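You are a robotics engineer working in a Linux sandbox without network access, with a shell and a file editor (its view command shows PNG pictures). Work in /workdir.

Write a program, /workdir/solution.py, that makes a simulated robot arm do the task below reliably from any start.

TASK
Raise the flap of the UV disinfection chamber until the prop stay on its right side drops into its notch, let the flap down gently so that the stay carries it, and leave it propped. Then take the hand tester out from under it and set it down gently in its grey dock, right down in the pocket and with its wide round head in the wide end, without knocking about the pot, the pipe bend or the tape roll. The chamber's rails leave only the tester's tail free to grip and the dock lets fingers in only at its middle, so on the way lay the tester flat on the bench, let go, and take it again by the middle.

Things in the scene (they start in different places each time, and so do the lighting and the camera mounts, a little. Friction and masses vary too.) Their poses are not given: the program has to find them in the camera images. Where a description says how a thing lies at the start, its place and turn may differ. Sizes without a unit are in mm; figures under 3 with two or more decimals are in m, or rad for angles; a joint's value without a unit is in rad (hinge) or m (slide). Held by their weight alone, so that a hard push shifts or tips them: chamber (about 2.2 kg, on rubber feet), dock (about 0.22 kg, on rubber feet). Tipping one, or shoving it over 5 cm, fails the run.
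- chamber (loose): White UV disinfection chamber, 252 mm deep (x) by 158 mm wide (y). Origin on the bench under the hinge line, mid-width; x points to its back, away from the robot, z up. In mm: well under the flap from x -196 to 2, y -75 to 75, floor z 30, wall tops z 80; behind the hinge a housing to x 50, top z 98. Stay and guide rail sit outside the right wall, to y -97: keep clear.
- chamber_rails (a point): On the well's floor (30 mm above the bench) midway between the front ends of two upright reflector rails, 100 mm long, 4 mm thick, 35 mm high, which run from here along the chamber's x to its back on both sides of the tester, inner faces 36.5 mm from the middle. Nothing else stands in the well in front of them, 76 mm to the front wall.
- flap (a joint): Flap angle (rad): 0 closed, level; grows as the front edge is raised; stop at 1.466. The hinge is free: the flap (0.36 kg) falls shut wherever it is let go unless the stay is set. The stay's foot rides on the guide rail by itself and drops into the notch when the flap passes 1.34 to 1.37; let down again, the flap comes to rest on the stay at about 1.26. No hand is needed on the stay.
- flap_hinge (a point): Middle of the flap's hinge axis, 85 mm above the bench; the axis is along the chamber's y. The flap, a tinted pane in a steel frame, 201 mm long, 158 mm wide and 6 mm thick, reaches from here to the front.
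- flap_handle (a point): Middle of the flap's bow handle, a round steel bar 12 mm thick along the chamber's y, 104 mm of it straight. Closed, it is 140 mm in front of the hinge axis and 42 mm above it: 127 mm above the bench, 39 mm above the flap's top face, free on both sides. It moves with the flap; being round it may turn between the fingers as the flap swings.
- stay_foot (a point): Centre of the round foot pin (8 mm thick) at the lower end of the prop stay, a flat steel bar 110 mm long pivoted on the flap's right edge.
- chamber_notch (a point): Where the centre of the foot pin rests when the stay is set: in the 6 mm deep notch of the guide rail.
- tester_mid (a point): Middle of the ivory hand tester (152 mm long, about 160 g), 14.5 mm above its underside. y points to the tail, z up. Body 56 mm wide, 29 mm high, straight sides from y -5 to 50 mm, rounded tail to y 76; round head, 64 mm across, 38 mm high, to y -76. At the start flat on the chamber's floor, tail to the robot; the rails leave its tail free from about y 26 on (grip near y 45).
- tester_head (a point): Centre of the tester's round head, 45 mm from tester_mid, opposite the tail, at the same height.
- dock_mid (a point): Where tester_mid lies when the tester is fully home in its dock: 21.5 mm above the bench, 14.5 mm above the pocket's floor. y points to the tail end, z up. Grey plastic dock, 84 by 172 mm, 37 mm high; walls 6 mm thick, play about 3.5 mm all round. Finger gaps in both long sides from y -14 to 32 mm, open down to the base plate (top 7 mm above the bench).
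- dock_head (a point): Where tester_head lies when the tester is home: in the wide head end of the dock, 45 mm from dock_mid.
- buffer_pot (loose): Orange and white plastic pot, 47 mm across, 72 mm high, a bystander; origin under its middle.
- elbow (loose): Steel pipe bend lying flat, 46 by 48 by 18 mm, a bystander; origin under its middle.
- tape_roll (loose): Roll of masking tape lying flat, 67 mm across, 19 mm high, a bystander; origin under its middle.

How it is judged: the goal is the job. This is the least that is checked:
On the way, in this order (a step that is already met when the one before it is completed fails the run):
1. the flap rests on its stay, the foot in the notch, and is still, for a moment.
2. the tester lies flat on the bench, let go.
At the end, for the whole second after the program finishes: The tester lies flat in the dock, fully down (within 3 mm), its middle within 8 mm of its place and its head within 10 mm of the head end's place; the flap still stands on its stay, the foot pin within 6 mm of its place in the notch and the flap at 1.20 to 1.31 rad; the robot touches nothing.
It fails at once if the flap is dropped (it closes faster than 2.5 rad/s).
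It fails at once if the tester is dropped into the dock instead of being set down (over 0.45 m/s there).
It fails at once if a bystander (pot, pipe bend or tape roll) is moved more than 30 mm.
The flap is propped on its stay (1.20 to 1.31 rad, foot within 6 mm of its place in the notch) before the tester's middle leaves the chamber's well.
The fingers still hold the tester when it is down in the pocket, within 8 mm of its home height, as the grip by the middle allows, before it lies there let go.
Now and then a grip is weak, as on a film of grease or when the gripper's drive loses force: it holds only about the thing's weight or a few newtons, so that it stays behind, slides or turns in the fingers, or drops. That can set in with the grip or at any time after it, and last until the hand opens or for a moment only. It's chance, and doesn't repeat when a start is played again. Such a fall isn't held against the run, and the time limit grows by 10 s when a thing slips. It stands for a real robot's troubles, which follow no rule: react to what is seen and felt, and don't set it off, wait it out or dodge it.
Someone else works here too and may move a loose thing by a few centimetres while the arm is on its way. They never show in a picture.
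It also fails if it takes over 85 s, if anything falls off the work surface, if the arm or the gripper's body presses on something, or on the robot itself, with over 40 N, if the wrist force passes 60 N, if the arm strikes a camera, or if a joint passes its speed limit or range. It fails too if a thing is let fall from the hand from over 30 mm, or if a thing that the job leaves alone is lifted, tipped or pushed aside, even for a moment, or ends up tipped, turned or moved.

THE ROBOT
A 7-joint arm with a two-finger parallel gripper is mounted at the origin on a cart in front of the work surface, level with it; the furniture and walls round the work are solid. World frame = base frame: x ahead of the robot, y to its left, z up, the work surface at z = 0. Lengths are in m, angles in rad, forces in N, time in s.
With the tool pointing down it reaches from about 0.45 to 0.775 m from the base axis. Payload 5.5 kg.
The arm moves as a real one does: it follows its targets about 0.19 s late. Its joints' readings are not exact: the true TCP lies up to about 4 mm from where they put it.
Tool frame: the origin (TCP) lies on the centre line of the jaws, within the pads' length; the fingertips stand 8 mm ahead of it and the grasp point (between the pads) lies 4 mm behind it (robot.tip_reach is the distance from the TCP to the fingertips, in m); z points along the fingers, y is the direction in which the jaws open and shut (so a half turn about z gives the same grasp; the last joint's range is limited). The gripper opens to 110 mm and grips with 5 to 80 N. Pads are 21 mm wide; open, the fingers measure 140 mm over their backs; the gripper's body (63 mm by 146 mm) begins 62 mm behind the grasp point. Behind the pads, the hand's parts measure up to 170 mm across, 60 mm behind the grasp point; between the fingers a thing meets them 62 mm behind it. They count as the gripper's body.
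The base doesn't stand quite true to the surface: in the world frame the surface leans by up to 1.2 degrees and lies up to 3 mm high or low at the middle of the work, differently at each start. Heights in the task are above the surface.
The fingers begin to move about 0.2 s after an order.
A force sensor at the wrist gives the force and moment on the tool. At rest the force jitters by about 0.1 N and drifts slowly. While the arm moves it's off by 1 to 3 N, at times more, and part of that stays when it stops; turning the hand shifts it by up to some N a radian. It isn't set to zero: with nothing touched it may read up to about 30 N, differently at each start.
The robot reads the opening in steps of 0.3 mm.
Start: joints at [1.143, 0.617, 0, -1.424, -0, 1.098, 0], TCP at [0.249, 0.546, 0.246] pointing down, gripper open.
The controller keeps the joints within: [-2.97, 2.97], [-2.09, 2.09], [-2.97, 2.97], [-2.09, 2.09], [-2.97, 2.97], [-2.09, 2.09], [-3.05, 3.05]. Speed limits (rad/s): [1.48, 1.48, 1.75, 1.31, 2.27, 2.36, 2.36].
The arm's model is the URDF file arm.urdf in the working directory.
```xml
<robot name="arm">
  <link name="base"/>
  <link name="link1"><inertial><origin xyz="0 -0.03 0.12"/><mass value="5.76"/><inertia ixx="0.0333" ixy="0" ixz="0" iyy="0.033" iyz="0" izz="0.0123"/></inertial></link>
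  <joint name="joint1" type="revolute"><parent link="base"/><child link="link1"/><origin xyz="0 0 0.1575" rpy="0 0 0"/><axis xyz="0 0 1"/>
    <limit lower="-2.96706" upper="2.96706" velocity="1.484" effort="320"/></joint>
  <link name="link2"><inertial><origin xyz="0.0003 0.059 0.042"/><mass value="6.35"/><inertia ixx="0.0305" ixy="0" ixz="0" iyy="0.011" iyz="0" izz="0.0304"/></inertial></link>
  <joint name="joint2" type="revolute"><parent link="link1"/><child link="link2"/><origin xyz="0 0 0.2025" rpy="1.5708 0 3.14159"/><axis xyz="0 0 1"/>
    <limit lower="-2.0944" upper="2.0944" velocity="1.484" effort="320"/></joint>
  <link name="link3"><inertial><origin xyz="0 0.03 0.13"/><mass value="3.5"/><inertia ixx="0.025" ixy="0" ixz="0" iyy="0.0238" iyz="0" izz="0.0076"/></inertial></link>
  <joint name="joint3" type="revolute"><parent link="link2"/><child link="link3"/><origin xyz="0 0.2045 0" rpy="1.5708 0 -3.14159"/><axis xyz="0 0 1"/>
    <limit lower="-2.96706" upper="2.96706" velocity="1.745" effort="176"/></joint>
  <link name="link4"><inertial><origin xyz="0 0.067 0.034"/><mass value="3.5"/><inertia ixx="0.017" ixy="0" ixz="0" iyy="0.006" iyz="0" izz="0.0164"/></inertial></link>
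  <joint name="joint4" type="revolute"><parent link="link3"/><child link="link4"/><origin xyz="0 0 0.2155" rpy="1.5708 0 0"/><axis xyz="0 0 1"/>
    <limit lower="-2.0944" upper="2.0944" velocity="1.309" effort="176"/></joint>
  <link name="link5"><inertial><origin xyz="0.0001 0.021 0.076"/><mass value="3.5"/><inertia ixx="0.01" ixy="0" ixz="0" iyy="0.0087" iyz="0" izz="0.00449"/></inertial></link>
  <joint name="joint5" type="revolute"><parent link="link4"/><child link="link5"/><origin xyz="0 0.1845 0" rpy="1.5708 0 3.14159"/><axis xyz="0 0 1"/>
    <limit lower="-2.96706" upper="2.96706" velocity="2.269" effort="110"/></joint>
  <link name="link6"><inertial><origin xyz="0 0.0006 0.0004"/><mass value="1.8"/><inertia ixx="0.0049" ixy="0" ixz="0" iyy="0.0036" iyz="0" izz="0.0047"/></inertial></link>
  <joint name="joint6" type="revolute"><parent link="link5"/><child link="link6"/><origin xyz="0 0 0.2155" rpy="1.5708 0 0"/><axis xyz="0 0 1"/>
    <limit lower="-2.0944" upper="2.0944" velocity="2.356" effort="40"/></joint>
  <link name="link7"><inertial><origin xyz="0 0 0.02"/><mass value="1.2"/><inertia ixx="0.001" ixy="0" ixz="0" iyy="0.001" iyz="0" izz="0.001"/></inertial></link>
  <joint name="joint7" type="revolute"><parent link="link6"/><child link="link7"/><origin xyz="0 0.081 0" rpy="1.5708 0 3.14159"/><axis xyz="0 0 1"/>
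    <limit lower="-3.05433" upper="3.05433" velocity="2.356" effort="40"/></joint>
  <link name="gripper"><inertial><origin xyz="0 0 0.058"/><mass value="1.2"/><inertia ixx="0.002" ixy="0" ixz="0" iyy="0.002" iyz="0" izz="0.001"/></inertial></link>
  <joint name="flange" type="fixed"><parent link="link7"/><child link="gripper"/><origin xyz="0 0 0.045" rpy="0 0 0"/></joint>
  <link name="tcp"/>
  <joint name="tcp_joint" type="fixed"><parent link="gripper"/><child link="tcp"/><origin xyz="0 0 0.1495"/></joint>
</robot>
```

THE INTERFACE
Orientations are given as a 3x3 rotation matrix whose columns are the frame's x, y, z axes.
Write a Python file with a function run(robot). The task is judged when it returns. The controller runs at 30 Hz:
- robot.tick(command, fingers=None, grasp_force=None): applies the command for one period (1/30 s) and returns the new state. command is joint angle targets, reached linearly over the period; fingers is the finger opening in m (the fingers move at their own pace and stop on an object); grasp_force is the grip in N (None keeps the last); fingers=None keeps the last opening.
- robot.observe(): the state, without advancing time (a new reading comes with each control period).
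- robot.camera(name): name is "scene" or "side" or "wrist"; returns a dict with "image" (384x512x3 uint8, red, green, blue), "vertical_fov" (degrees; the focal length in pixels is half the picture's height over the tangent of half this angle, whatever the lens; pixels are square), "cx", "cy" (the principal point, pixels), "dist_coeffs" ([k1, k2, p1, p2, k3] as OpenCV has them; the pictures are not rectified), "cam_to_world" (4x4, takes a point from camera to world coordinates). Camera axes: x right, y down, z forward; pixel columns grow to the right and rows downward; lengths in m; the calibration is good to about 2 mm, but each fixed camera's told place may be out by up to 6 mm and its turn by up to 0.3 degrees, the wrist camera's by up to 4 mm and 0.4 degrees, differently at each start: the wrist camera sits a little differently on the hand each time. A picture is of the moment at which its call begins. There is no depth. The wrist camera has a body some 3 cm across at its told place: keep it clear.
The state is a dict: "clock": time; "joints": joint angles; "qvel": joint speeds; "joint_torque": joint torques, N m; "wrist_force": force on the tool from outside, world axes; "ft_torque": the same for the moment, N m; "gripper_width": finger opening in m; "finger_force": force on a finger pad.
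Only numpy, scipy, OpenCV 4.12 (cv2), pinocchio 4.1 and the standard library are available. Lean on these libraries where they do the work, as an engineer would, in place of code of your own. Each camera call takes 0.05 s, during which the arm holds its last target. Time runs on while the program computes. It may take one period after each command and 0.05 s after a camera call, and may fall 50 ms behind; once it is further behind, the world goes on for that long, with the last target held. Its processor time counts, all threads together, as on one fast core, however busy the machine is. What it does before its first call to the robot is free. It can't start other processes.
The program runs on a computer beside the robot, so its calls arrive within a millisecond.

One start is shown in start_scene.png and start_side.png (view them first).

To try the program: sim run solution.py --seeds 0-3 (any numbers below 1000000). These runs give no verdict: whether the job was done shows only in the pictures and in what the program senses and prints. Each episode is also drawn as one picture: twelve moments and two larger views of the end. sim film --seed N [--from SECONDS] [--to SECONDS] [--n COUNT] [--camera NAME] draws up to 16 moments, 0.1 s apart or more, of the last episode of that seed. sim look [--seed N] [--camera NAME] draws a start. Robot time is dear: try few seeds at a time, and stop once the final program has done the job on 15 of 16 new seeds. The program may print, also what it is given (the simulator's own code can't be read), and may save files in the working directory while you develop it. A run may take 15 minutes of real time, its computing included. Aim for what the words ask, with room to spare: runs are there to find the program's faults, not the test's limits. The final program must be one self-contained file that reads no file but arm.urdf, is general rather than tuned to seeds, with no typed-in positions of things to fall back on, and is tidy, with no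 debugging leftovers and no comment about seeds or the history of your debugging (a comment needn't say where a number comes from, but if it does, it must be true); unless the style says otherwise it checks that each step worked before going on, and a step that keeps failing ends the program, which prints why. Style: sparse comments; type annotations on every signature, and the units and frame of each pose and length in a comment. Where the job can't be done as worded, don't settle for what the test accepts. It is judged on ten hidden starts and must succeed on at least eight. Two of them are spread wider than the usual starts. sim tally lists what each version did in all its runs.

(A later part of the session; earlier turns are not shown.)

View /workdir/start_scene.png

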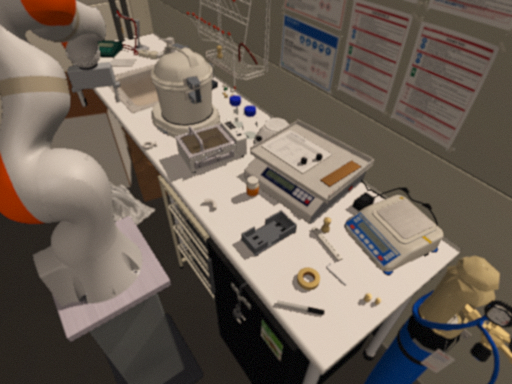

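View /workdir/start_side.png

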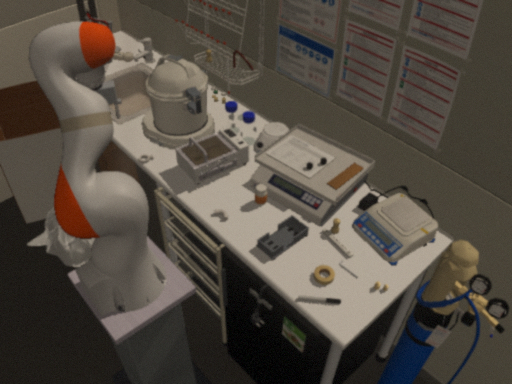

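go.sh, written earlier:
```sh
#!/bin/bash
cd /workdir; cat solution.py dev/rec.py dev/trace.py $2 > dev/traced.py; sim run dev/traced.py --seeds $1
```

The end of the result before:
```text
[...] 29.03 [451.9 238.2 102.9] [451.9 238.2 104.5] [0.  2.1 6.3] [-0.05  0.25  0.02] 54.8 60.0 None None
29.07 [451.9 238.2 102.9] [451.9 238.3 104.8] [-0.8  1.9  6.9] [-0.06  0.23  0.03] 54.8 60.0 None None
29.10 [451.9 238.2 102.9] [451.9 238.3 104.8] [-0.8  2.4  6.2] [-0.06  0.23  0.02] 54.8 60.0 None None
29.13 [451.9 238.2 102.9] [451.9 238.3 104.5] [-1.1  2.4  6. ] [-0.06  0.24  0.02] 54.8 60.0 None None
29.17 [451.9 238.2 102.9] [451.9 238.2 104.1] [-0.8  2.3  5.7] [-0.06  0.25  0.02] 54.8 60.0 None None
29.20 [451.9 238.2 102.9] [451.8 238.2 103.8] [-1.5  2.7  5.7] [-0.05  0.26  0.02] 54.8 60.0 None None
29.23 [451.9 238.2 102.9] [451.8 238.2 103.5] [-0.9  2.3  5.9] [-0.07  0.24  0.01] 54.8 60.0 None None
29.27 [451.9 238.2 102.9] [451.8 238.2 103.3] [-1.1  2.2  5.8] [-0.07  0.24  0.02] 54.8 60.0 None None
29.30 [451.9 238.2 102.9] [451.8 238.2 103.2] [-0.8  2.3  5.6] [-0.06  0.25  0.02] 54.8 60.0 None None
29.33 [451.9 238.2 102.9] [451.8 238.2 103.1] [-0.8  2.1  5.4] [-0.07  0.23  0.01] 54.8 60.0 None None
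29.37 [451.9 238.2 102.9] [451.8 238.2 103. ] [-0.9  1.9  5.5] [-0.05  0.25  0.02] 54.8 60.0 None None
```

```bash
cd /workdir && cat > dev/inj_p.py <<'E'
def _probe(s):
    a=s.arm; a.fingers(0,60); w=a.width; print('w',w,a.state['finger_force'])
    for d in (8,5,4,3,2,1.5,1,.5,0):
        a.fingers(w-d/1e3,60,wait=False); a.wait(.4); print(d,round(a.width*1e3,1),round(a.state['finger_force'],1))
    a.fingers(0,60); a.fingers(0,18,wait=False)
    f=[]
    for _ in range(14): a.tick(a.target); f.append(round(a.state['finger_force']))
    print(f); a.fingers(0,60,wait=False); f=[]
    for _ in range(14): a.tick(a.target); f.append(round(a.state['finger_force']))
    print(f); a.fingers(.05)
    raise SystemExit
FlapSwing.prop=_probe
E
dev/go.sh 0 dev/inj_p.py 2>&1 | cut -c1-200
```

```text
seed 0: stopped at 12.45 s: the program stopped with an error, or used up its computing time (12.45 s)
  peaks (forces smoothed over 0.04 s; joint_speed as a share of its limit): {'wrist_N': 2.51, 'joint_speed': 0.7}
  printed:
    0.0 spot_chamber [645.0 295.0 0.0 h4.0 s0.0] 
    0.0 spot_dock [460.0 -155.0 0.0 h24.0 s0.0] 
    2.4 find_chamber [638.6 281.5 4.9 h1.7 s0.7] 
    3.6 find_chamber [638.9 280.8 5.6 h1.6 s0.6] 
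    w 0.01102 59.99995931982994
    8 11.0 60.0
    5 11.0 60.0
    4 11.0 60.0
    3 11.0 60.0
    2 11.0 60.0
    1.5 11.0 59.0
    1 11.0 44.3
    0.5 11.3 31.0
    0 11.6 18.9
    [18, 18, 18, 18, 18, 18, 18, 18, 18, 18, 18, 18, 18, 18]
    [60, 60, 60, 60, 60, 60, 60, 60, 60, 60, 60, 60, 60, 60]
    rec 83892
seed 0 drawn, picture: /workdir/pics/film_57_0.png
1 run
```

```bash
cd /workdir && cat > dev/e22.py <<'E'
from dev.ed import Ed
e=Ed()
e.rep('''        self.forces = [np.array(self.state["wrist_force"])]

''','''        self.forces = [np.array(self.state["wrist_force"])]
        self.opening = self.width  # m, as last ordered

''')
e.rep('''    def force(self, periods''','''    @property
    def pad_force(self) -> float:
        return float(self.state["finger_force"])

    def force(self, periods''')
e.between('    def halt(self)','    def fingers(','''    def halt(self, coast: float = 0.0) -> None:
        """Stop where the arm is now, or a share `coast` of the way on to its target, which it lags behind."""
        here, stride = np.array(self.robot.observe()["joints"], float), 0.9 * self.model.velocityLimit * PERIOD
        stop = here + coast * (self.target - here)
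        for _ in range(10):
            self.tick(self.target + (stop - self.target) / max(1.0, np.max(np.abs(stop - self.target) / stride)))

    def squeeze(self, grip: float) -> None:
        """Change the grip (N)."""
        self.tick(self.target, None, grip)

''')
e.rep('''        self.tick(self.target, opening, grip)
        if wait:''','''        self.opening = opening
        self.tick(self.target, opening, grip)
        if wait:''')
e.between('    def move(self, *poses','    def touch(','''    def move(self, *poses: Array, speed: float = 0.35, limit: float = 20.0, settle: float = 0.35,
             watch: Callable[[int], None] | None = None) -> None:
        """Move through TCP poses at a speed (m/s), calling `watch` each period; a push above `limit` (N) fails."""
        rest = self.force()
        for period, joints in enumerate(self.plan(poses, speed, settle)):
            self.tick(joints)
            push = self.force(2) - rest
            if norm(push) > limit:
                from_ahead = push @ (self.fk(joints) - self.pose)[:3, 3] < 0
                self.halt(0.0 if from_ahead else 1.0)
                raise Failure(f"the hand bumped into something at {self.pose[:3, 3].round(3)}")
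            if watch:
                try:
                    watch(period)
                except Slipped:
                    self.halt(0.7)  # swinging back would press the fingers onto a thing that stayed behind
                    raise

''')
e.rep("self.arm.fingers(0, 6, wait=False)","self.arm.squeeze(6)")
e.rep("self.arm.fingers(0, 15, wait=False)","self.arm.squeeze(15)")
e.rep('''            self.arm.halt()
            raise Slipped("the handle''','''            self.arm.halt(0.7)
            raise Slipped("the handle''')
e.rep('''OPENING, NARROW_OPENING = 0.076, 0.066  # m, of the fingers round the tester
''','''OPENING, NARROW_OPENING, CLOSED = 0.076, 0.066, 0.050  # m, of the fingers round the tester
BITE = 0.0022  # m; ordered this much too narrow, the fingers grip fully but cannot snap shut after a slip
''')
e.rep('''        arm.fingers(0, FIRM_GRIP)
        self.note_grip()

    def holding(self) -> bool:
        return 0.025 < self.arm.width < 0.062
''','''        arm.fingers(CLOSED, FIRM_GRIP)
        self.note_grip()
        if self.pad_force < 0.85 * FIRM_GRIP:
            raise Slipped("the grip is weak")
        arm.fingers(arm.width - BITE, wait=False)

    def holding(self) -> bool:
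        return self.arm.opening + 0.0007 < self.arm.width < 0.062
''')
e.rep('''        picture, hand = self.look(), self.arm.pose
''','''        picture, hand, self.pad_force = self.look(), self.arm.pose, self.arm.pad_force
''')
e.rep('''        self.button = np.zeros(2)  # pixel of the held tester's button
''','''        self.button = np.zeros(2)  # pixel of the held tester's button
        self.pad_force = 0.0  # N, when the grip was last measured
''')
e.rep('''    def carry(self''','''    def watch_hold(self, period: int) -> None:
        if self.arm.pad_force < 0.85 * self.pad_force:
            raise Slipped("the grip went weak")
        if period % 6 == 5:
            self.check_hold()

    def carry(self''')
e.rep("watch=self.check_hold if watched","watch=self.watch_hold if watched")
e.rep("limit=10, watch=self.check_hold)","limit=10, watch=self.watch_hold)")
e.s=e.s.replace("arm.fingers(0, SOFT_GRIP, wait=False)","arm.squeeze(SOFT_GRIP)").replace("arm.fingers(0, SOFT_GRIP)","arm.squeeze(SOFT_GRIP)").replace("arm.fingers(0, LIGHT_GRIP, wait=False)","arm.squeeze(LIGHT_GRIP)").replace("arm.fingers(0, FIRM_GRIP, wait=False)","arm.squeeze(FIRM_GRIP)")
e.rep('''        arm.squeeze(SOFT_GRIP)
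        for _ in range(5):''','''        arm.squeeze(SOFT_GRIP)
        arm.wait(0.2)
        for _ in range(5):''')
e.rep('''            self.droop = 0.0
            arm.move(unfolded(arm.pose @ shift(z=-max(0.01, 0.12 - self.height(arm.pose)))), speed=0.12, settle=0)
            arm.fingers(OPENING, wait=False)
        return guess''','''            self.let_go(max(0.01, 0.12 - self.height(arm.pose)))
        return guess''')
e.rep('''    def let_go(self) -> None:
        """Open the fingers and draw them off the tester."""''','''    def let_go(self, retreat: float = 0.045) -> None:
        """Open the fingers and draw them back (m)."""''')
e.rep("arm.pose @ shift(z=-0.045)), speed","arm.pose @ shift(z=-retreat)), speed")
e.between('''        for _ in range(3):
            view = self.flat(self.dock''','''            self.carry(dock @ shift(z=CARRY_HEIGHT), dock''','''        for _ in range(3):
            dock = self.measure_dock()
''')
e.rep('''    def to_dock(self''','''    def measure_dock(self) -> Array:
        """The dock's pose, seen past the held tester."""
        for offset in DOCK_VIEWS:
            self.carry(self.flat(self.dock, CARRY_HEIGHT) @ self.grip @ offset @ inv(self.grip), speed=0.25,
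                       settle=0.45)
            dock = find_dock(self.look(), self.dock)
            if dock is not None:
                self.dock, self.dock_measured = dock, True
                return dock
        raise Failure("the dock is not where it was")

    def to_dock(self''')
e.rep('''

def grip_at(''','''# Tool frame: shifts from straight over the dock that show it beside the held tester.
DOCK_VIEWS = [shift(0.015, 0.1), shift(-0.02, 0.125, -0.04), shift(0.045, 0.085, -0.04)]


def grip_at(''')
e.rep('''        for _ in range(8):
            tester, flat''','''        for _ in range(10):
            tester, flat''')
e.rep("mishaps > 3","mishaps > 4")
e.save()
E
python3 -m dev.e22 && grep -n "fingers(\|spot_dock" solution.py && awk 'length>120' solution.py; sed -i 's/shift(a,.085)/shift(a,.1)/; s/for a in (.04,)/for a in (.015,)/; s/shift(.04,.085)/shift(.015,.1)/' dev/t11.py; python3 -m dev.t11 | sed -n 25,54p
sed -i 's/def _let(s):/def _let(s,*a):/; s/; _lg(s)/; _lg(s,*a)/' dev/trace.py
sed -i 's/if f==0 and g==FIRM_GRIP/if f==CLOSED and g==FIRM_GRIP/; s/if f is not None and f>0:/if f is not None and f>.06:/; s/_st\[.open.\]=None; f=0/_st["open"]=None; f=.052/' dev/inj_c.py; cat dev/inj_c.py | head -16
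```

```text
240:    def fingers(self, opening: float, grip: float | None = None, wait: bool = True) -> None:
549:def spot_dock(pictures: Sequence[Picture], bench: Array) -> Array:
771:        self.dock = spot_dock(self.surveys[0], self.bench)  # world pose
817:            arm.fingers(0.028)
820:            arm.fingers(0.11, wait=False)
844:        arm.fingers(0.055, wait=False)
851:        arm.fingers(0, 15)
974:        arm.fingers(opening, wait=False)
980:        arm.fingers(CLOSED, FIRM_GRIP)
984:        arm.fingers(arm.width - BITE, wait=False)
1039:        arm.fingers(OPENING if self.room(arm.pose) > 0 else NARROW_OPENING)
1204:        self.arm.fingers(OPENING, wait=False)
yaw 0
-0.03  v 5D . 0. . 0. . 0. . 0. . 0.
-0.08  . 7. . 0. . 0. . 0. . 0. . 0.
-0.15  . 6. . 0. . 0. . 0. . 0. . 0.
-0.25  . 0. . 0. . 0. . 0. . 0. . 0.
-0.38  . 0. . 0. . 0. . 0. . 0. . 0.
yaw 30
-0.03  v23D .16. . 8. . 2. . 0. . 0.
-0.08  .25. .17. . 9. . 2. . 0. . 0.
-0.15  .21. .15. . 7. . 1. . 0. . 0.
-0.25  . 9. . 2. . 0. . 0. . 0. . 0.
-0.38  . 0. . 0. . 0. . 0. . 0. . 0.
yaw 50
-0.03  .32. .25. .17. .10. . 0. . 0.
-0.08  .32. .23. .17. .10. . 0. . 0.
-0.15  .26. .19. .12. . 5. . 0. . 0.
-0.25  .11. . 4. . 0. . 0. . 0. . 0.
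-0.38  . 0. . 0. . 0. . 0. . 0. . 0.
yaw 70
-0.03  v34. .29. .21. .14. . 0. . 0.
-0.08  .34. .26. .19. .12. . 0. . 0.
-0.15  .26. .19. .12. . 5. . 0. . 0.
-0.25  . 7. . 2. . 0. . 0. . 0. . 0.
-0.38  . 0. . 0. . 0. . 0. . 0. . 0.
yaw 90
-0.03  .34. .26. .19. .12. . 0. . 0.
-0.08  .28. .21. .15. . 7. . 0. . 0.
-0.15  .19. .12. . 5. . 0. . 0. . 0.
-0.25  . 0. . 0. . 0. . 0. . 0. . 0.
-0.38  . 0. . 0. . 0. . 0. . 0. . 0.

_st={'n':0,'weak':False,'t':0,'done':set(),'h':None,'open':None,'last':0}
_WEAK={}; _DROP={}; _HANDLE=False; _DOCKERR=[]
def _inject(s,f,g):
    t=s.last['clock']
    if f==CLOSED and g==FIRM_GRIP and s.last['gripper_width']>.062: _st['n']+=1; _st['t']=t
    if f==0 and g==15 and _st['h'] is None: _st['h']=t
    if f is not None and f>.06: _st['weak']=False
    n=_st['n']
    if _HANDLE and _st['h'] and 'h' not in _st['done'] and t>_st['h']+.55: _st['done'].add('h'); _st['open']=t+1.1; print('%.1f INJECT handle'%t); return .05,g
    if n in _WEAK and n not in _st['done'] and t>_st['t']+_WEAK[n]: _st['done'].add(n); _st['weak']=True; print('%.1f INJECT weak'%t)
    if n in _DROP and n not in _st['done'] and t>_st['t']+_DROP[n]: _st['done'].add(n); _st['open']=t+.3; print('%.1f INJECT drop'%t); return .0585,g
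    if _st['open'] and t>_st['open']: _st["open"]=None; f=.052
    return f,(1.0 if _st['weak'] else g)
_fd=find_dock
def find_dock(p,g):
```

```bash
cd /workdir && (cat dev/inj_c.py; cat <<'E'
_WEAK={2:1.25}
_md=Job.measure_dock; _fd2=find_dock; _n=[0]
def find_dock(p,g):
    r=_fd2(p,g); _n[0]+=1
    return r if _n[0]>2 else None
def _md2(s):
    global unfolded
    old=unfolded
    def unf(h):
        axis=np.cross([0,0,1],h[:3,3])/norm(h[:2,3]); a=.2 if _n[0]==0 else 0
        return old(shift(*h[:3,3]+[0,0,.11*a])@turn(*a*axis)@shift(*-h[:3,3])@h)
    unfolded=unf
    try: return _md(s)
    finally: unfolded=old
Job.measure_dock=_md2
E
) > dev/inj_b.py && dev/go.sh 4 dev/inj_b.py 2>&1 | cut -c1-200
```

```text
seed 4: ran (67.01 s, 0.44 s of it while the program computed)
  peaks (forces smoothed over 0.04 s; joint_speed as a share of its limit): {'wrist_N': 18.47, 'joint_speed': 0.7}
  printed:
    0.0 spot_chamber [620.0 235.0 0.0 h-12.0 s0.0] 
    0.0 spot_dock [485.0 -215.0 0.0 h-6.0 s0.0] 
    2.5 find_chamber [621.8 237.9 -0.6 h-10.5 s0.5] 
    3.7 find_chamber [621.9 237.3 -0.7 h-10.6 s0.7] 
    12.8 prop None 1.238 lean 0.20 give [0.  0.7 0. ]
    15.3 find_chamber None 
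    17.9 locate_tester [522.8 254.7 30.1 h-11.9 s0.7] True 
    17.9 choose_grip [-44.3 0.0 13.6 h180.0 s9.7] 0.076 False 
    17.9 choose_spot [450.0 40.0 2.2 h-64.3 s0.7] 
    21.0 note_grip None grip [-45.1 -0.3 12.8 h180.0 s9.7] droop 0.0 w 54.8
    28.4 touch True [430.4 80.6 15.1 h115.7 s9.8]
    28.4 let_go above floor 0.0
    30.6 locate_tester [449.3 41.9 2.3 h-64.2 s0.7] True 
    30.6 choose_grip [-9.0 0.0 13.5 h180.0 s0.0] 0.076 True 
    33.6 note_grip None grip [-9.7 -0.7 13.2 h179.9 s0.0] droop 0.0 w 54.2
    34.5 INJECT weak
    tester: the grip went weak
    35.2 note_grip None grip [-16.7 0.1 17.7 h179.6 s1.4] droop 51.8 w 54.5
    36.6 note_grip None grip [-18.0 0.2 17.8 h179.7 s1.5] droop 58.7 w 54.5
    37.3 note_grip None grip [-18.0 0.2 17.8 h179.7 s1.5] droop 58.6 w 54.5
    37.3 choose_spot [450.0 40.0 2.2 h-64.0 s0.7] 
    38.5 note_grip None grip [-18.0 0.2 17.8 h179.7 s1.5] droop 58.7 w 54.5
    41.3 touch True [473.4 -5.2 85.9 h115.7 s2.2]
    42.7 touch False [456.0 29.7 58.0 h115.8 s2.2]
    42.7 note_grip None grip [-15.0 0.4 15.6 h-179.8 s0.5] droop 18.9 w 54.5
    43.6 touch False [450.9 38.5 34.9 h115.8 s2.2]
    43.6 note_grip None grip [-10.1 0.3 15.3 h179.4 s0.7] droop 13.9 w 54.5
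    44.4 touch False [447.8 43.8 21.4 h115.8 s2.2]
    44.4 note_grip None grip [-9.9 0.5 12.6 h179.0 s0.7] droop 2.7 w 54.5
    45.7 touch True [447.6 44.3 17.6 h115.8 s2.2]
    45.7 let_go above floor 2.8
    46.9 recover [450.0 40.0 2.2 h-64.0 s0.7] 
    47.8 locate_tester [451.2 37.8 2.3 h-63.6 s0.7] True 
    47.8 choose_grip [-9.0 0.0 13.5 h180.0 s0.0] 0.076 True 
    50.8 note_grip None grip [-9.7 -0.7 13.1 h179.9 s0.0] droop 0.0 w 54.2
    54.0 find_dock [485.8 -209.3 1.7 h-1.1 s0.0] 
    55.2 find_dock [486.2 -209.0 3.0 h-1.0 s0.1] 
    56.6 find_dock [486.6 -208.9 2.8 h-1.0 s0.0] 
    60.4 touch False [476.9 -209.4 45.0 h178.8 s0.0]
    61.7 touch False [476.9 -209.4 29.2 h178.8 s0.0]
    63.4 touch True [476.9 -209.4 23.7 h178.8 s0.0]
    63.4 let_go above floor [-0.0 0.0 0.8 h-0.0 s0.0]
    65.6 locate_tester [486.1 -208.4 10.2 h-1.0 s0.0] True 
    The flap is propped and the tester is in its dock.
    rec 31511
seed 4 drawn, picture: /workdir/pics/film_58_4.png
1 run
```

```bash
cd /workdir && sim run solution.py --seeds 200-203
```

```text
seed 200: ran (47.83 s)
  peaks (forces smoothed over 0.04 s; joint_speed as a share of its limit): {'wrist_N': 15.13, 'joint_speed': 0.7}
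  printed:
    The flap is propped and the tester is in its dock.
seed 201: ran (47.61 s, 0.06 s of it while the program computed)
  peaks (forces smoothed over 0.04 s; joint_speed as a share of its limit): {'wrist_N': 22.18, 'joint_speed': 0.7}
  printed:
    The flap is propped and the tester is in its dock.
seed 202: ran (51.22 s, 0.05 s of it while the program computed)
  peaks (forces smoothed over 0.04 s; joint_speed as a share of its limit): {'wrist_N': 13.19, 'joint_speed': 0.7}
  printed:
    tester: the grip went weak
    The flap is propped and the tester is in its dock.
seed 203: ran (50.59 s, 0.06 s of it while the program computed)
  peaks (forces smoothed over 0.04 s; joint_speed as a share of its limit): {'wrist_N': 12.41, 'joint_speed': 0.7}; upsets: ['dock was moved 23 mm at 25.2 s']
  printed:
    The flap is propped and the tester is in its dock.
seed 200 drawn, picture: /workdir/pics/film_62_200.png
seed 201 drawn, picture: /workdir/pics/film_62_201.png
seed 202 drawn, picture: /workdir/pics/film_62_202.png
seed 203 drawn, picture: /workdir/pics/film_62_203.png
4 run
```

```bash
cd /workdir && cat > dev/ends.py <<'E'
import sys,glob,os,cv2,numpy as np
ims=[]
for s in sys.argv[1:]:
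    a=cv2.imread(max(glob.glob('pics/film_*_%s.png'%s),key=os.path.getmtime))[675:].copy(); cv2.putText(a,s,(520,40),0,1,(0,0,255),2); ims.append(a)
cv2.imwrite('m.png',np.vstack(ims))
E
python3 dev/ends.py 200 201 202 203
```

View /workdir/m.png

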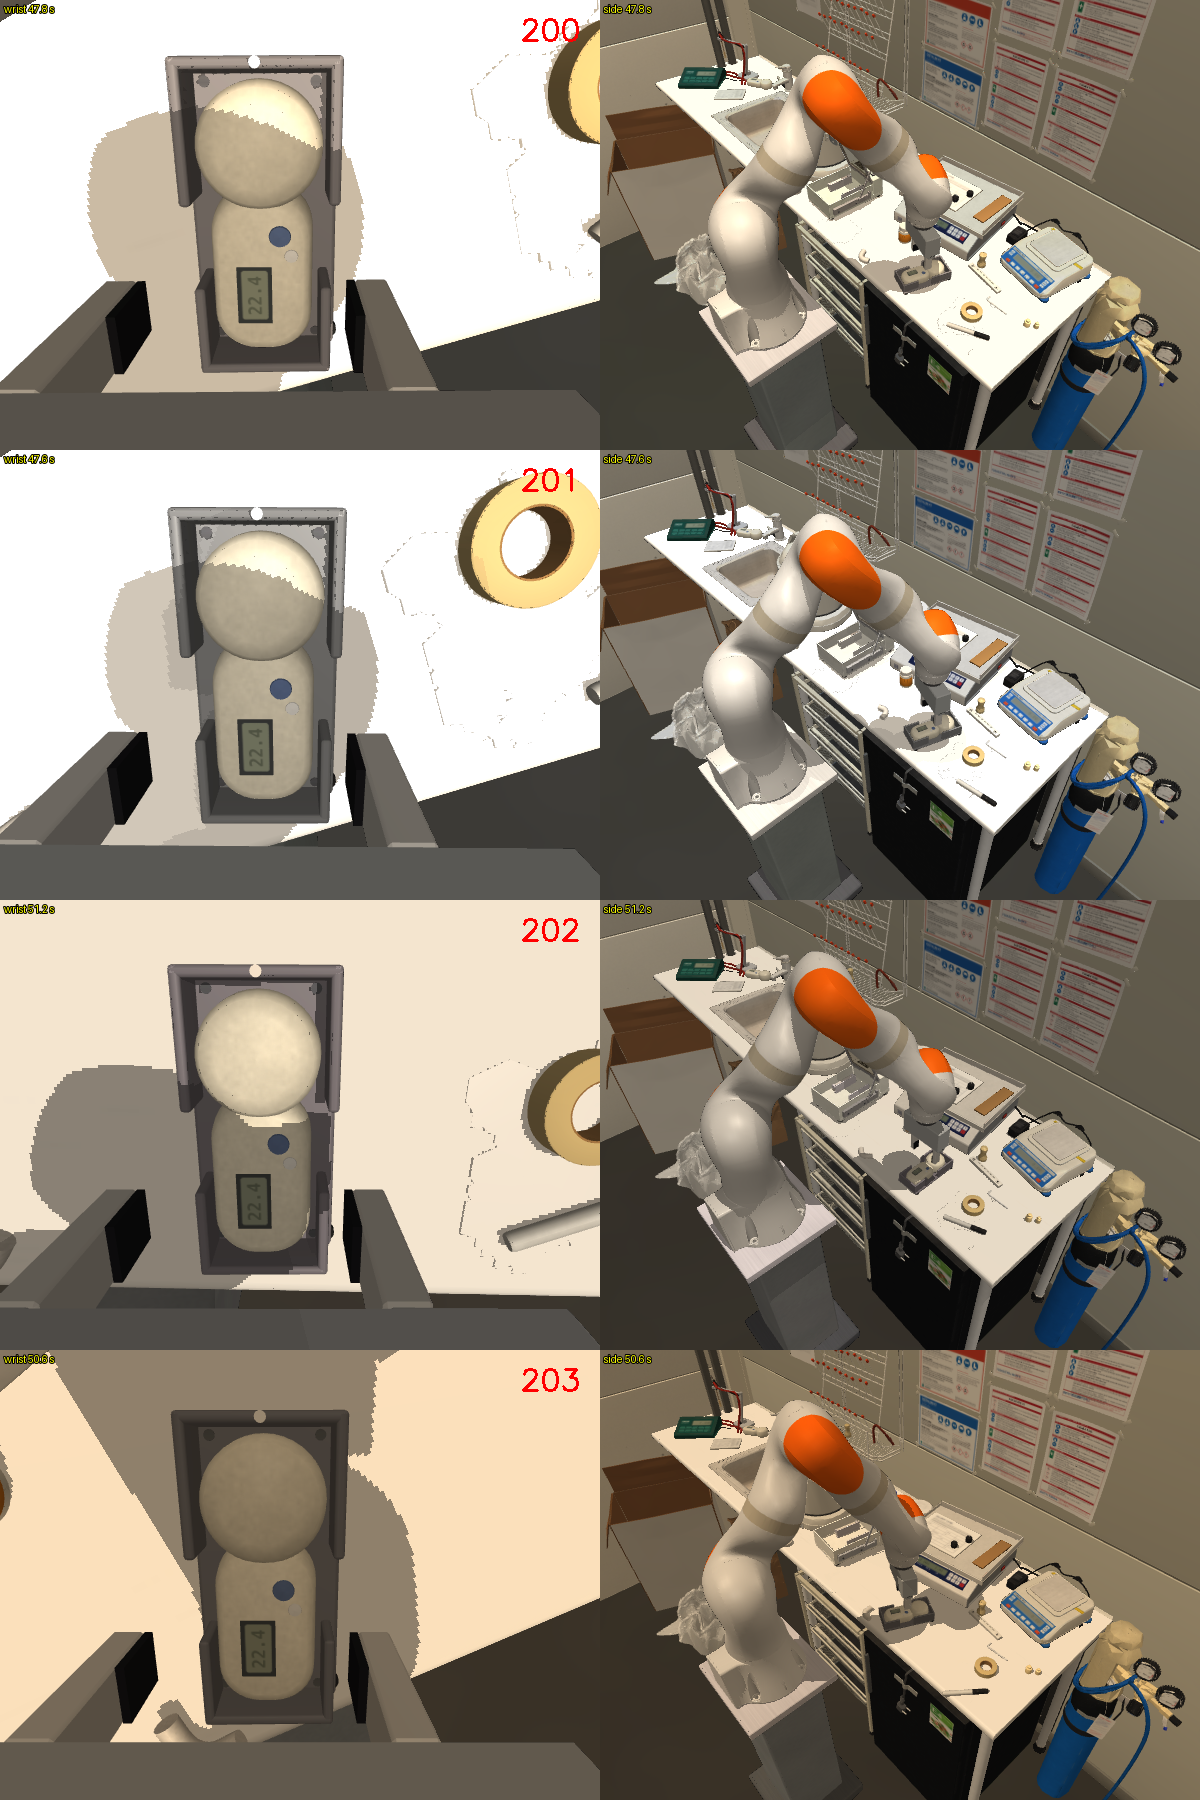

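```bash
cd /workdir && sim run solution.py --seeds 204-207
```

View /workdir/pics/film_62_203.png

```text
seed 204: ran (47.68 s)
  peaks (forces smoothed over 0.04 s; joint_speed as a share of its limit): {'wrist_N': 19.11, 'joint_speed': 0.7}
  printed:
    The flap is propped and the tester is in its dock.
seed 205: stopped at 38.67 s: the force at the wrist passed 60 N (38.67 s, 0.06 s of it while the program computed)
  peaks (forces smoothed over 0.04 s; joint_speed as a share of its limit): {'wrist_N': 67.36, 'joint_speed': 0.7}; upsets: ['dock was moved 21 mm at 24.3 s']
seed 206: ran (63.95 s, 0.23 s of it while the program computed)
  peaks (forces smoothed over 0.04 s; joint_speed as a share of its limit): {'wrist_N': 14.36, 'joint_speed': 0.7}; upsets: ['dock was moved 22 mm at 36.2 s']
  printed:
    tester: the tester slipped
    The flap is propped and the tester is in its dock.
seed 207: ran (69.22 s, 0.1 s of it while the program computed)
  peaks (forces smoothed over 0.04 s; joint_speed as a share of its limit): {'wrist_N': 13.31, 'joint_speed': 0.7}; upsets: ['dock was moved 16 mm at 24.0 s']
  printed:
    tester: the tester is not level in the fingers
    tester: the tester is not level in the fingers
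    tester: the tester is not level in the fingers
    tester: the tester is not level in the fingers
    tester: the tester is not level in the fingers
    Gave up: the tester could not be brought into the dock
seed 204 drawn, picture: /workdir/pics/film_66_204.png
seed 205 drawn, picture: /workdir/pics/film_66_205.png
seed 206 drawn, picture: /workdir/pics/film_66_206.png
seed 207 drawn, picture: /workdir/pics/film_66_207.png
4 run
```

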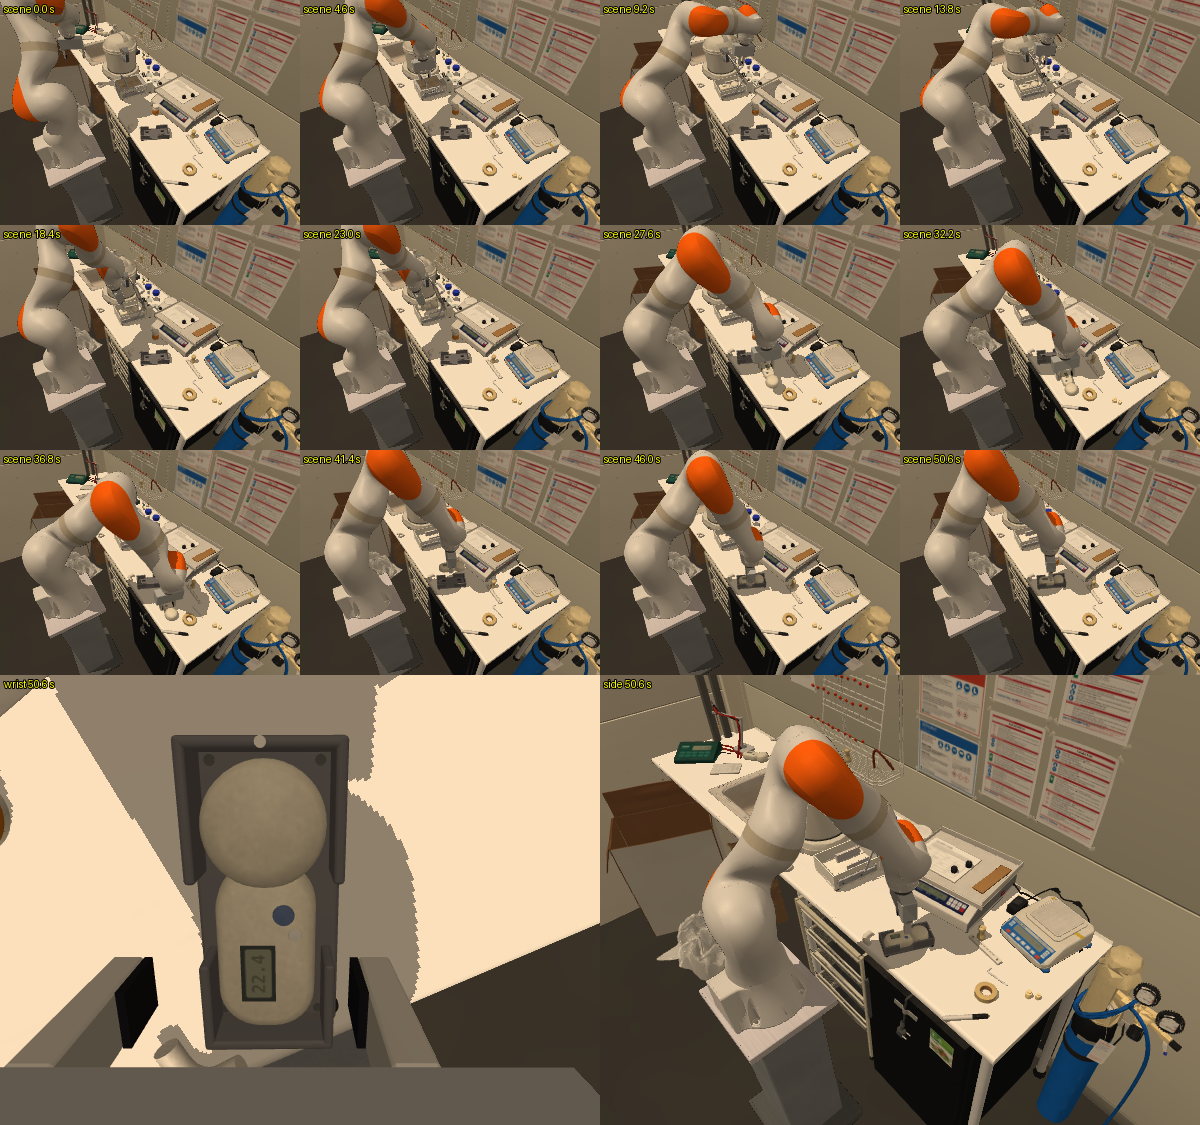

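```bash
cd /workdir && sim film --seed 205 --from 35 --to 38.7 --n 16 --camera wrist; sim film --seed 206 --from 21 --to 37 --n 16 --camera wrist; dev/go.sh 205,207 2>&1 | cut -c1-200
```

```text
picture: /workdir/pics/part_9_205.png
picture: /workdir/pics/part_10_206.png
seed 205: stopped at 38.30 s: the force at the wrist passed 60 N (38.3 s, 0.12 s of it while the program computed)
  peaks (forces smoothed over 0.04 s; joint_speed as a share of its limit): {'wrist_N': 79.62, 'joint_speed': 0.7}; upsets: ['dock was moved 21 mm at 24.3 s']
  printed:
    0.0 spot_chamber [600.0 250.0 0.0 h-4.0 s0.0] 
    0.0 spot_dock [685.0 -20.0 0.0 h-90.0 s0.0] 
    2.5 find_chamber [593.3 243.5 -0.7 h-5.1 s0.2] 
    3.7 find_chamber [594.1 243.1 -0.2 h-5.1 s0.2] 
    13.0 prop None 1.233 lean 0.20 give [-1.2  0.2  0. ]
    15.4 find_chamber None 
    18.0 locate_tester [492.7 249.5 29.5 h-6.7 s0.2] True 
    18.0 choose_grip [-44.3 0.0 13.6 h180.0 s9.7] 0.076 False 
    18.0 choose_spot [490.0 -255.0 1.4 h-73.9 s0.2] 
    21.1 note_grip None grip [-44.9 -0.1 12.9 h180.0 s9.7] droop -0.0 w 54.8
    30.6 touch True [477.4 -211.9 11.6 h106.1 s9.9]
    30.6 let_go above floor -0.0
    32.8 locate_tester [490.0 -253.6 -1.3 h-73.7 s0.2] True 
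    32.8 choose_grip [-9.0 0.0 13.5 h180.0 s0.0] 0.076 True 
    35.8 note_grip None grip [-9.6 -0.4 12.9 h179.7 s0.0] droop 0.0 w 53.9
    rec 3087
seed 207: ran (67.86 s, 0.29 s of it while the program computed)
  peaks (forces smoothed over 0.04 s; joint_speed as a share of its limit): {'wrist_N': 15.6, 'joint_speed': 0.7}; upsets: ['dock was moved 16 mm at 43.1 s']
  printed:
    0.0 spot_chamber [590.0 255.0 0.0 h4.0 s0.0] 
    0.0 spot_dock [475.0 -155.0 0.0 h6.0 s0.0] 
    2.4 find_chamber [583.0 253.7 -1.0 h4.0 s0.7] 
    3.5 find_chamber [582.2 253.6 -0.6 h4.0 s1.1] 
    12.8 prop None 1.234 lean 0.20 give [-0.7  0.7  0. ]
    15.2 find_chamber None 
    17.9 locate_tester [484.4 246.3 30.9 h3.1 s1.1] True 
    17.9 choose_grip [-44.3 0.0 13.6 h180.0 s9.7] 0.076 False 
    17.9 choose_spot [465.0 30.0 3.0 h-79.7 s1.1] 
    20.9 note_grip None grip [-44.6 -0.1 12.9 h-179.9 s9.7] droop -0.0 w 54.8
    tester: the grip went weak
    21.7 note_grip None grip [-44.6 -0.2 12.8 h-180.0 s9.7] droop -0.0 w 55.4
    21.7 let_go above floor 0.3
    23.0 recover [484.7 246.4 31.6 h3.1 s1.1] 
    23.9 locate_tester [484.4 246.5 30.9 h3.0 s1.1] True 
    23.9 choose_grip [-44.3 0.0 13.6 h180.0 s9.7] 0.076 False 
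    23.9 choose_spot [475.0 10.0 2.9 h-64.7 s1.1] 
    27.0 note_grip None grip [-44.6 -0.1 12.9 h-180.0 s9.7] droop -0.0 w 54.8
    tester: the grip went weak
    29.8 note_grip None grip [-45.6 -0.3 13.5 h179.6 s8.9] droop 9.7 w 54.8
    30.6 note_grip None grip [-45.6 -0.2 13.4 h179.6 s8.8] droop 9.7 w 54.8
    31.3 note_grip None grip [-45.7 -0.2 13.4 h179.6 s8.8] droop 9.5 w 54.8
    tester: there is no free place on the bench
    31.8 note_grip None grip [-45.6 -0.2 13.4 h179.6 s8.8] droop 9.6 w 54.8
    32.5 note_grip None grip [-45.6 -0.3 13.4 h179.6 s8.8] droop 9.9 w 54.8
    33.2 note_grip None grip [-45.7 -0.3 13.5 h179.6 s8.8] droop 9.3 w 54.8
    tester: there is no free place on the bench
    35.2 touch True [402.4 217.6 95.0 h169.5 s8.1]
    35.2 let_go above floor 48.5
    36.4 recover [443.2 208.3 2.4 h-10.7 s1.1] 
    37.3 locate_tester [443.5 211.0 75.5 h-9.3 s7.3] False 
    37.3 choose_grip [-48.9 0.0 13.7 h180.0 s15.8] 0.076 False 
    37.3 choose_spot [465.0 30.0 3.0 h-79.7 s1.1] 
    40.4 note_grip None grip [-49.8 -0.3 12.8 h-179.5 s9.8] droop 6.7 w 54.5
    46.1 touch False [457.0 75.4 27.3 h100.9 s10.0]
    46.9 touch False [456.3 77.5 21.5 h100.9 s10.0]
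    46.9 note_grip None grip [-49.6 -0.3 13.3 h-179.1 s9.8] droop 2.3 w 55.4
    48.7 touch True [456.3 77.8 15.4 h100.9 s10.0]
    48.7 let_go above floor -0.8
    50.9 locate_tester [464.5 30.6 2.5 h-80.0 s1.2] True 
    50.9 choose_grip [-9.0 0.0 13.5 h180.0 s0.0] 0.076 True 
    53.9 note_grip None grip [-9.5 -0.3 12.8 h179.7 s0.0] droop 0.0 w 54.2
    57.3 find_dock [488.3 -149.8 3.0 h6.1 s0.1] 
    61.2 touch False [478.9 -151.2 44.9 h-174.2 s0.1]
    62.5 touch False [478.9 -151.2 29.0 h-174.2 s0.1]
    64.3 touch True [478.9 -151.2 23.3 h-174.2 s0.1]
    64.3 let_go above floor [-0.0 0.0 0.6 h-0.0 s0.0]
    66.4 locate_tester [488.0 -149.0 10.1 h6.2 s0.1] True 
    The flap is propped and the tester is in its dock.
    rec 89211
seed 205 drawn, picture: /workdir/pics/film_68_205.png
seed 207 drawn, picture: /workdir/pics/film_68_207.png
2 run
```

```bash
cd /workdir && cat > dev/t16.py <<'E'
from dev.t3 import *
import solution
def loads():
    for fn in sorted(glob.glob('data/s_*.pkl'),key=os.path.getmtime):
        s=pickle.load(open(fn,'rb')); yield fn,[Picture(s[n]) for n in('scene','side')]
    for k in (6990,99009,4794,79912,3087,89211):
        yield k,[Picture(c) for c in pickle.load(open('data/r_%d.pkl'%k,'rb'))[0][:2]]
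if __name__=='__main__':
  ims=[]
  for k,ps in loads():
    grid=within_reach(shift(z=.02),.005); rgb=bench_view(ps,grid); ev=np.clip((dimness(rgb)-.1)/.7,0,1)
    S=np.max([cv2.filter2D(ev,-1,DOCK_BODY.kernel(a,.005,.025),borderType=cv2.BORDER_REPLICATE) for a in np.radians(range(-90,90,6))],0); out=[]
    for _ in range(3):
        _,p,_,w=cv2.minMaxLoc(S); out.append((round(p,2),grid.place(*w)[:2,3].round(2).tolist())); cv2.circle(S,w,20,-1,-1)
    print(k,out)
    if k in (3087,89211,79912):
        g=within_reach(shift(z=.02),.002); ims.append(np.hstack([np.clip(p.rectify(g),0,255).astype('u1') for p in ps]+[bench_view(ps,g).astype('u1')]))
  save('m.png',np.hstack(ims[1:]))
E
python3 -m dev.t16 2>&1 | tail -18
```

View /workdir/m.png

View /workdir/pics/film_66_207.png

View /workdir/pics/part_10_206.png

```text
Traceback (most recent call last):
  File "/workdir/dev/t16.py", line 1, in <module>
    from dev.t3 import *
  File "/workdir/dev/t3.py", line 7, in <module>
    arm=Arm(R())
  File "/workdir/solution.py", line 137, in __init__
    self.opening = self.width  # m, as last ordered
                   ^^^^^^^^^^
  File "/workdir/solution.py", line 209, in width
    return float(self.state["gripper_width"])
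                 ~~~~~~~~~~^^^^^^^^^^^^^^^^^
KeyError: 'gripper_width'
```

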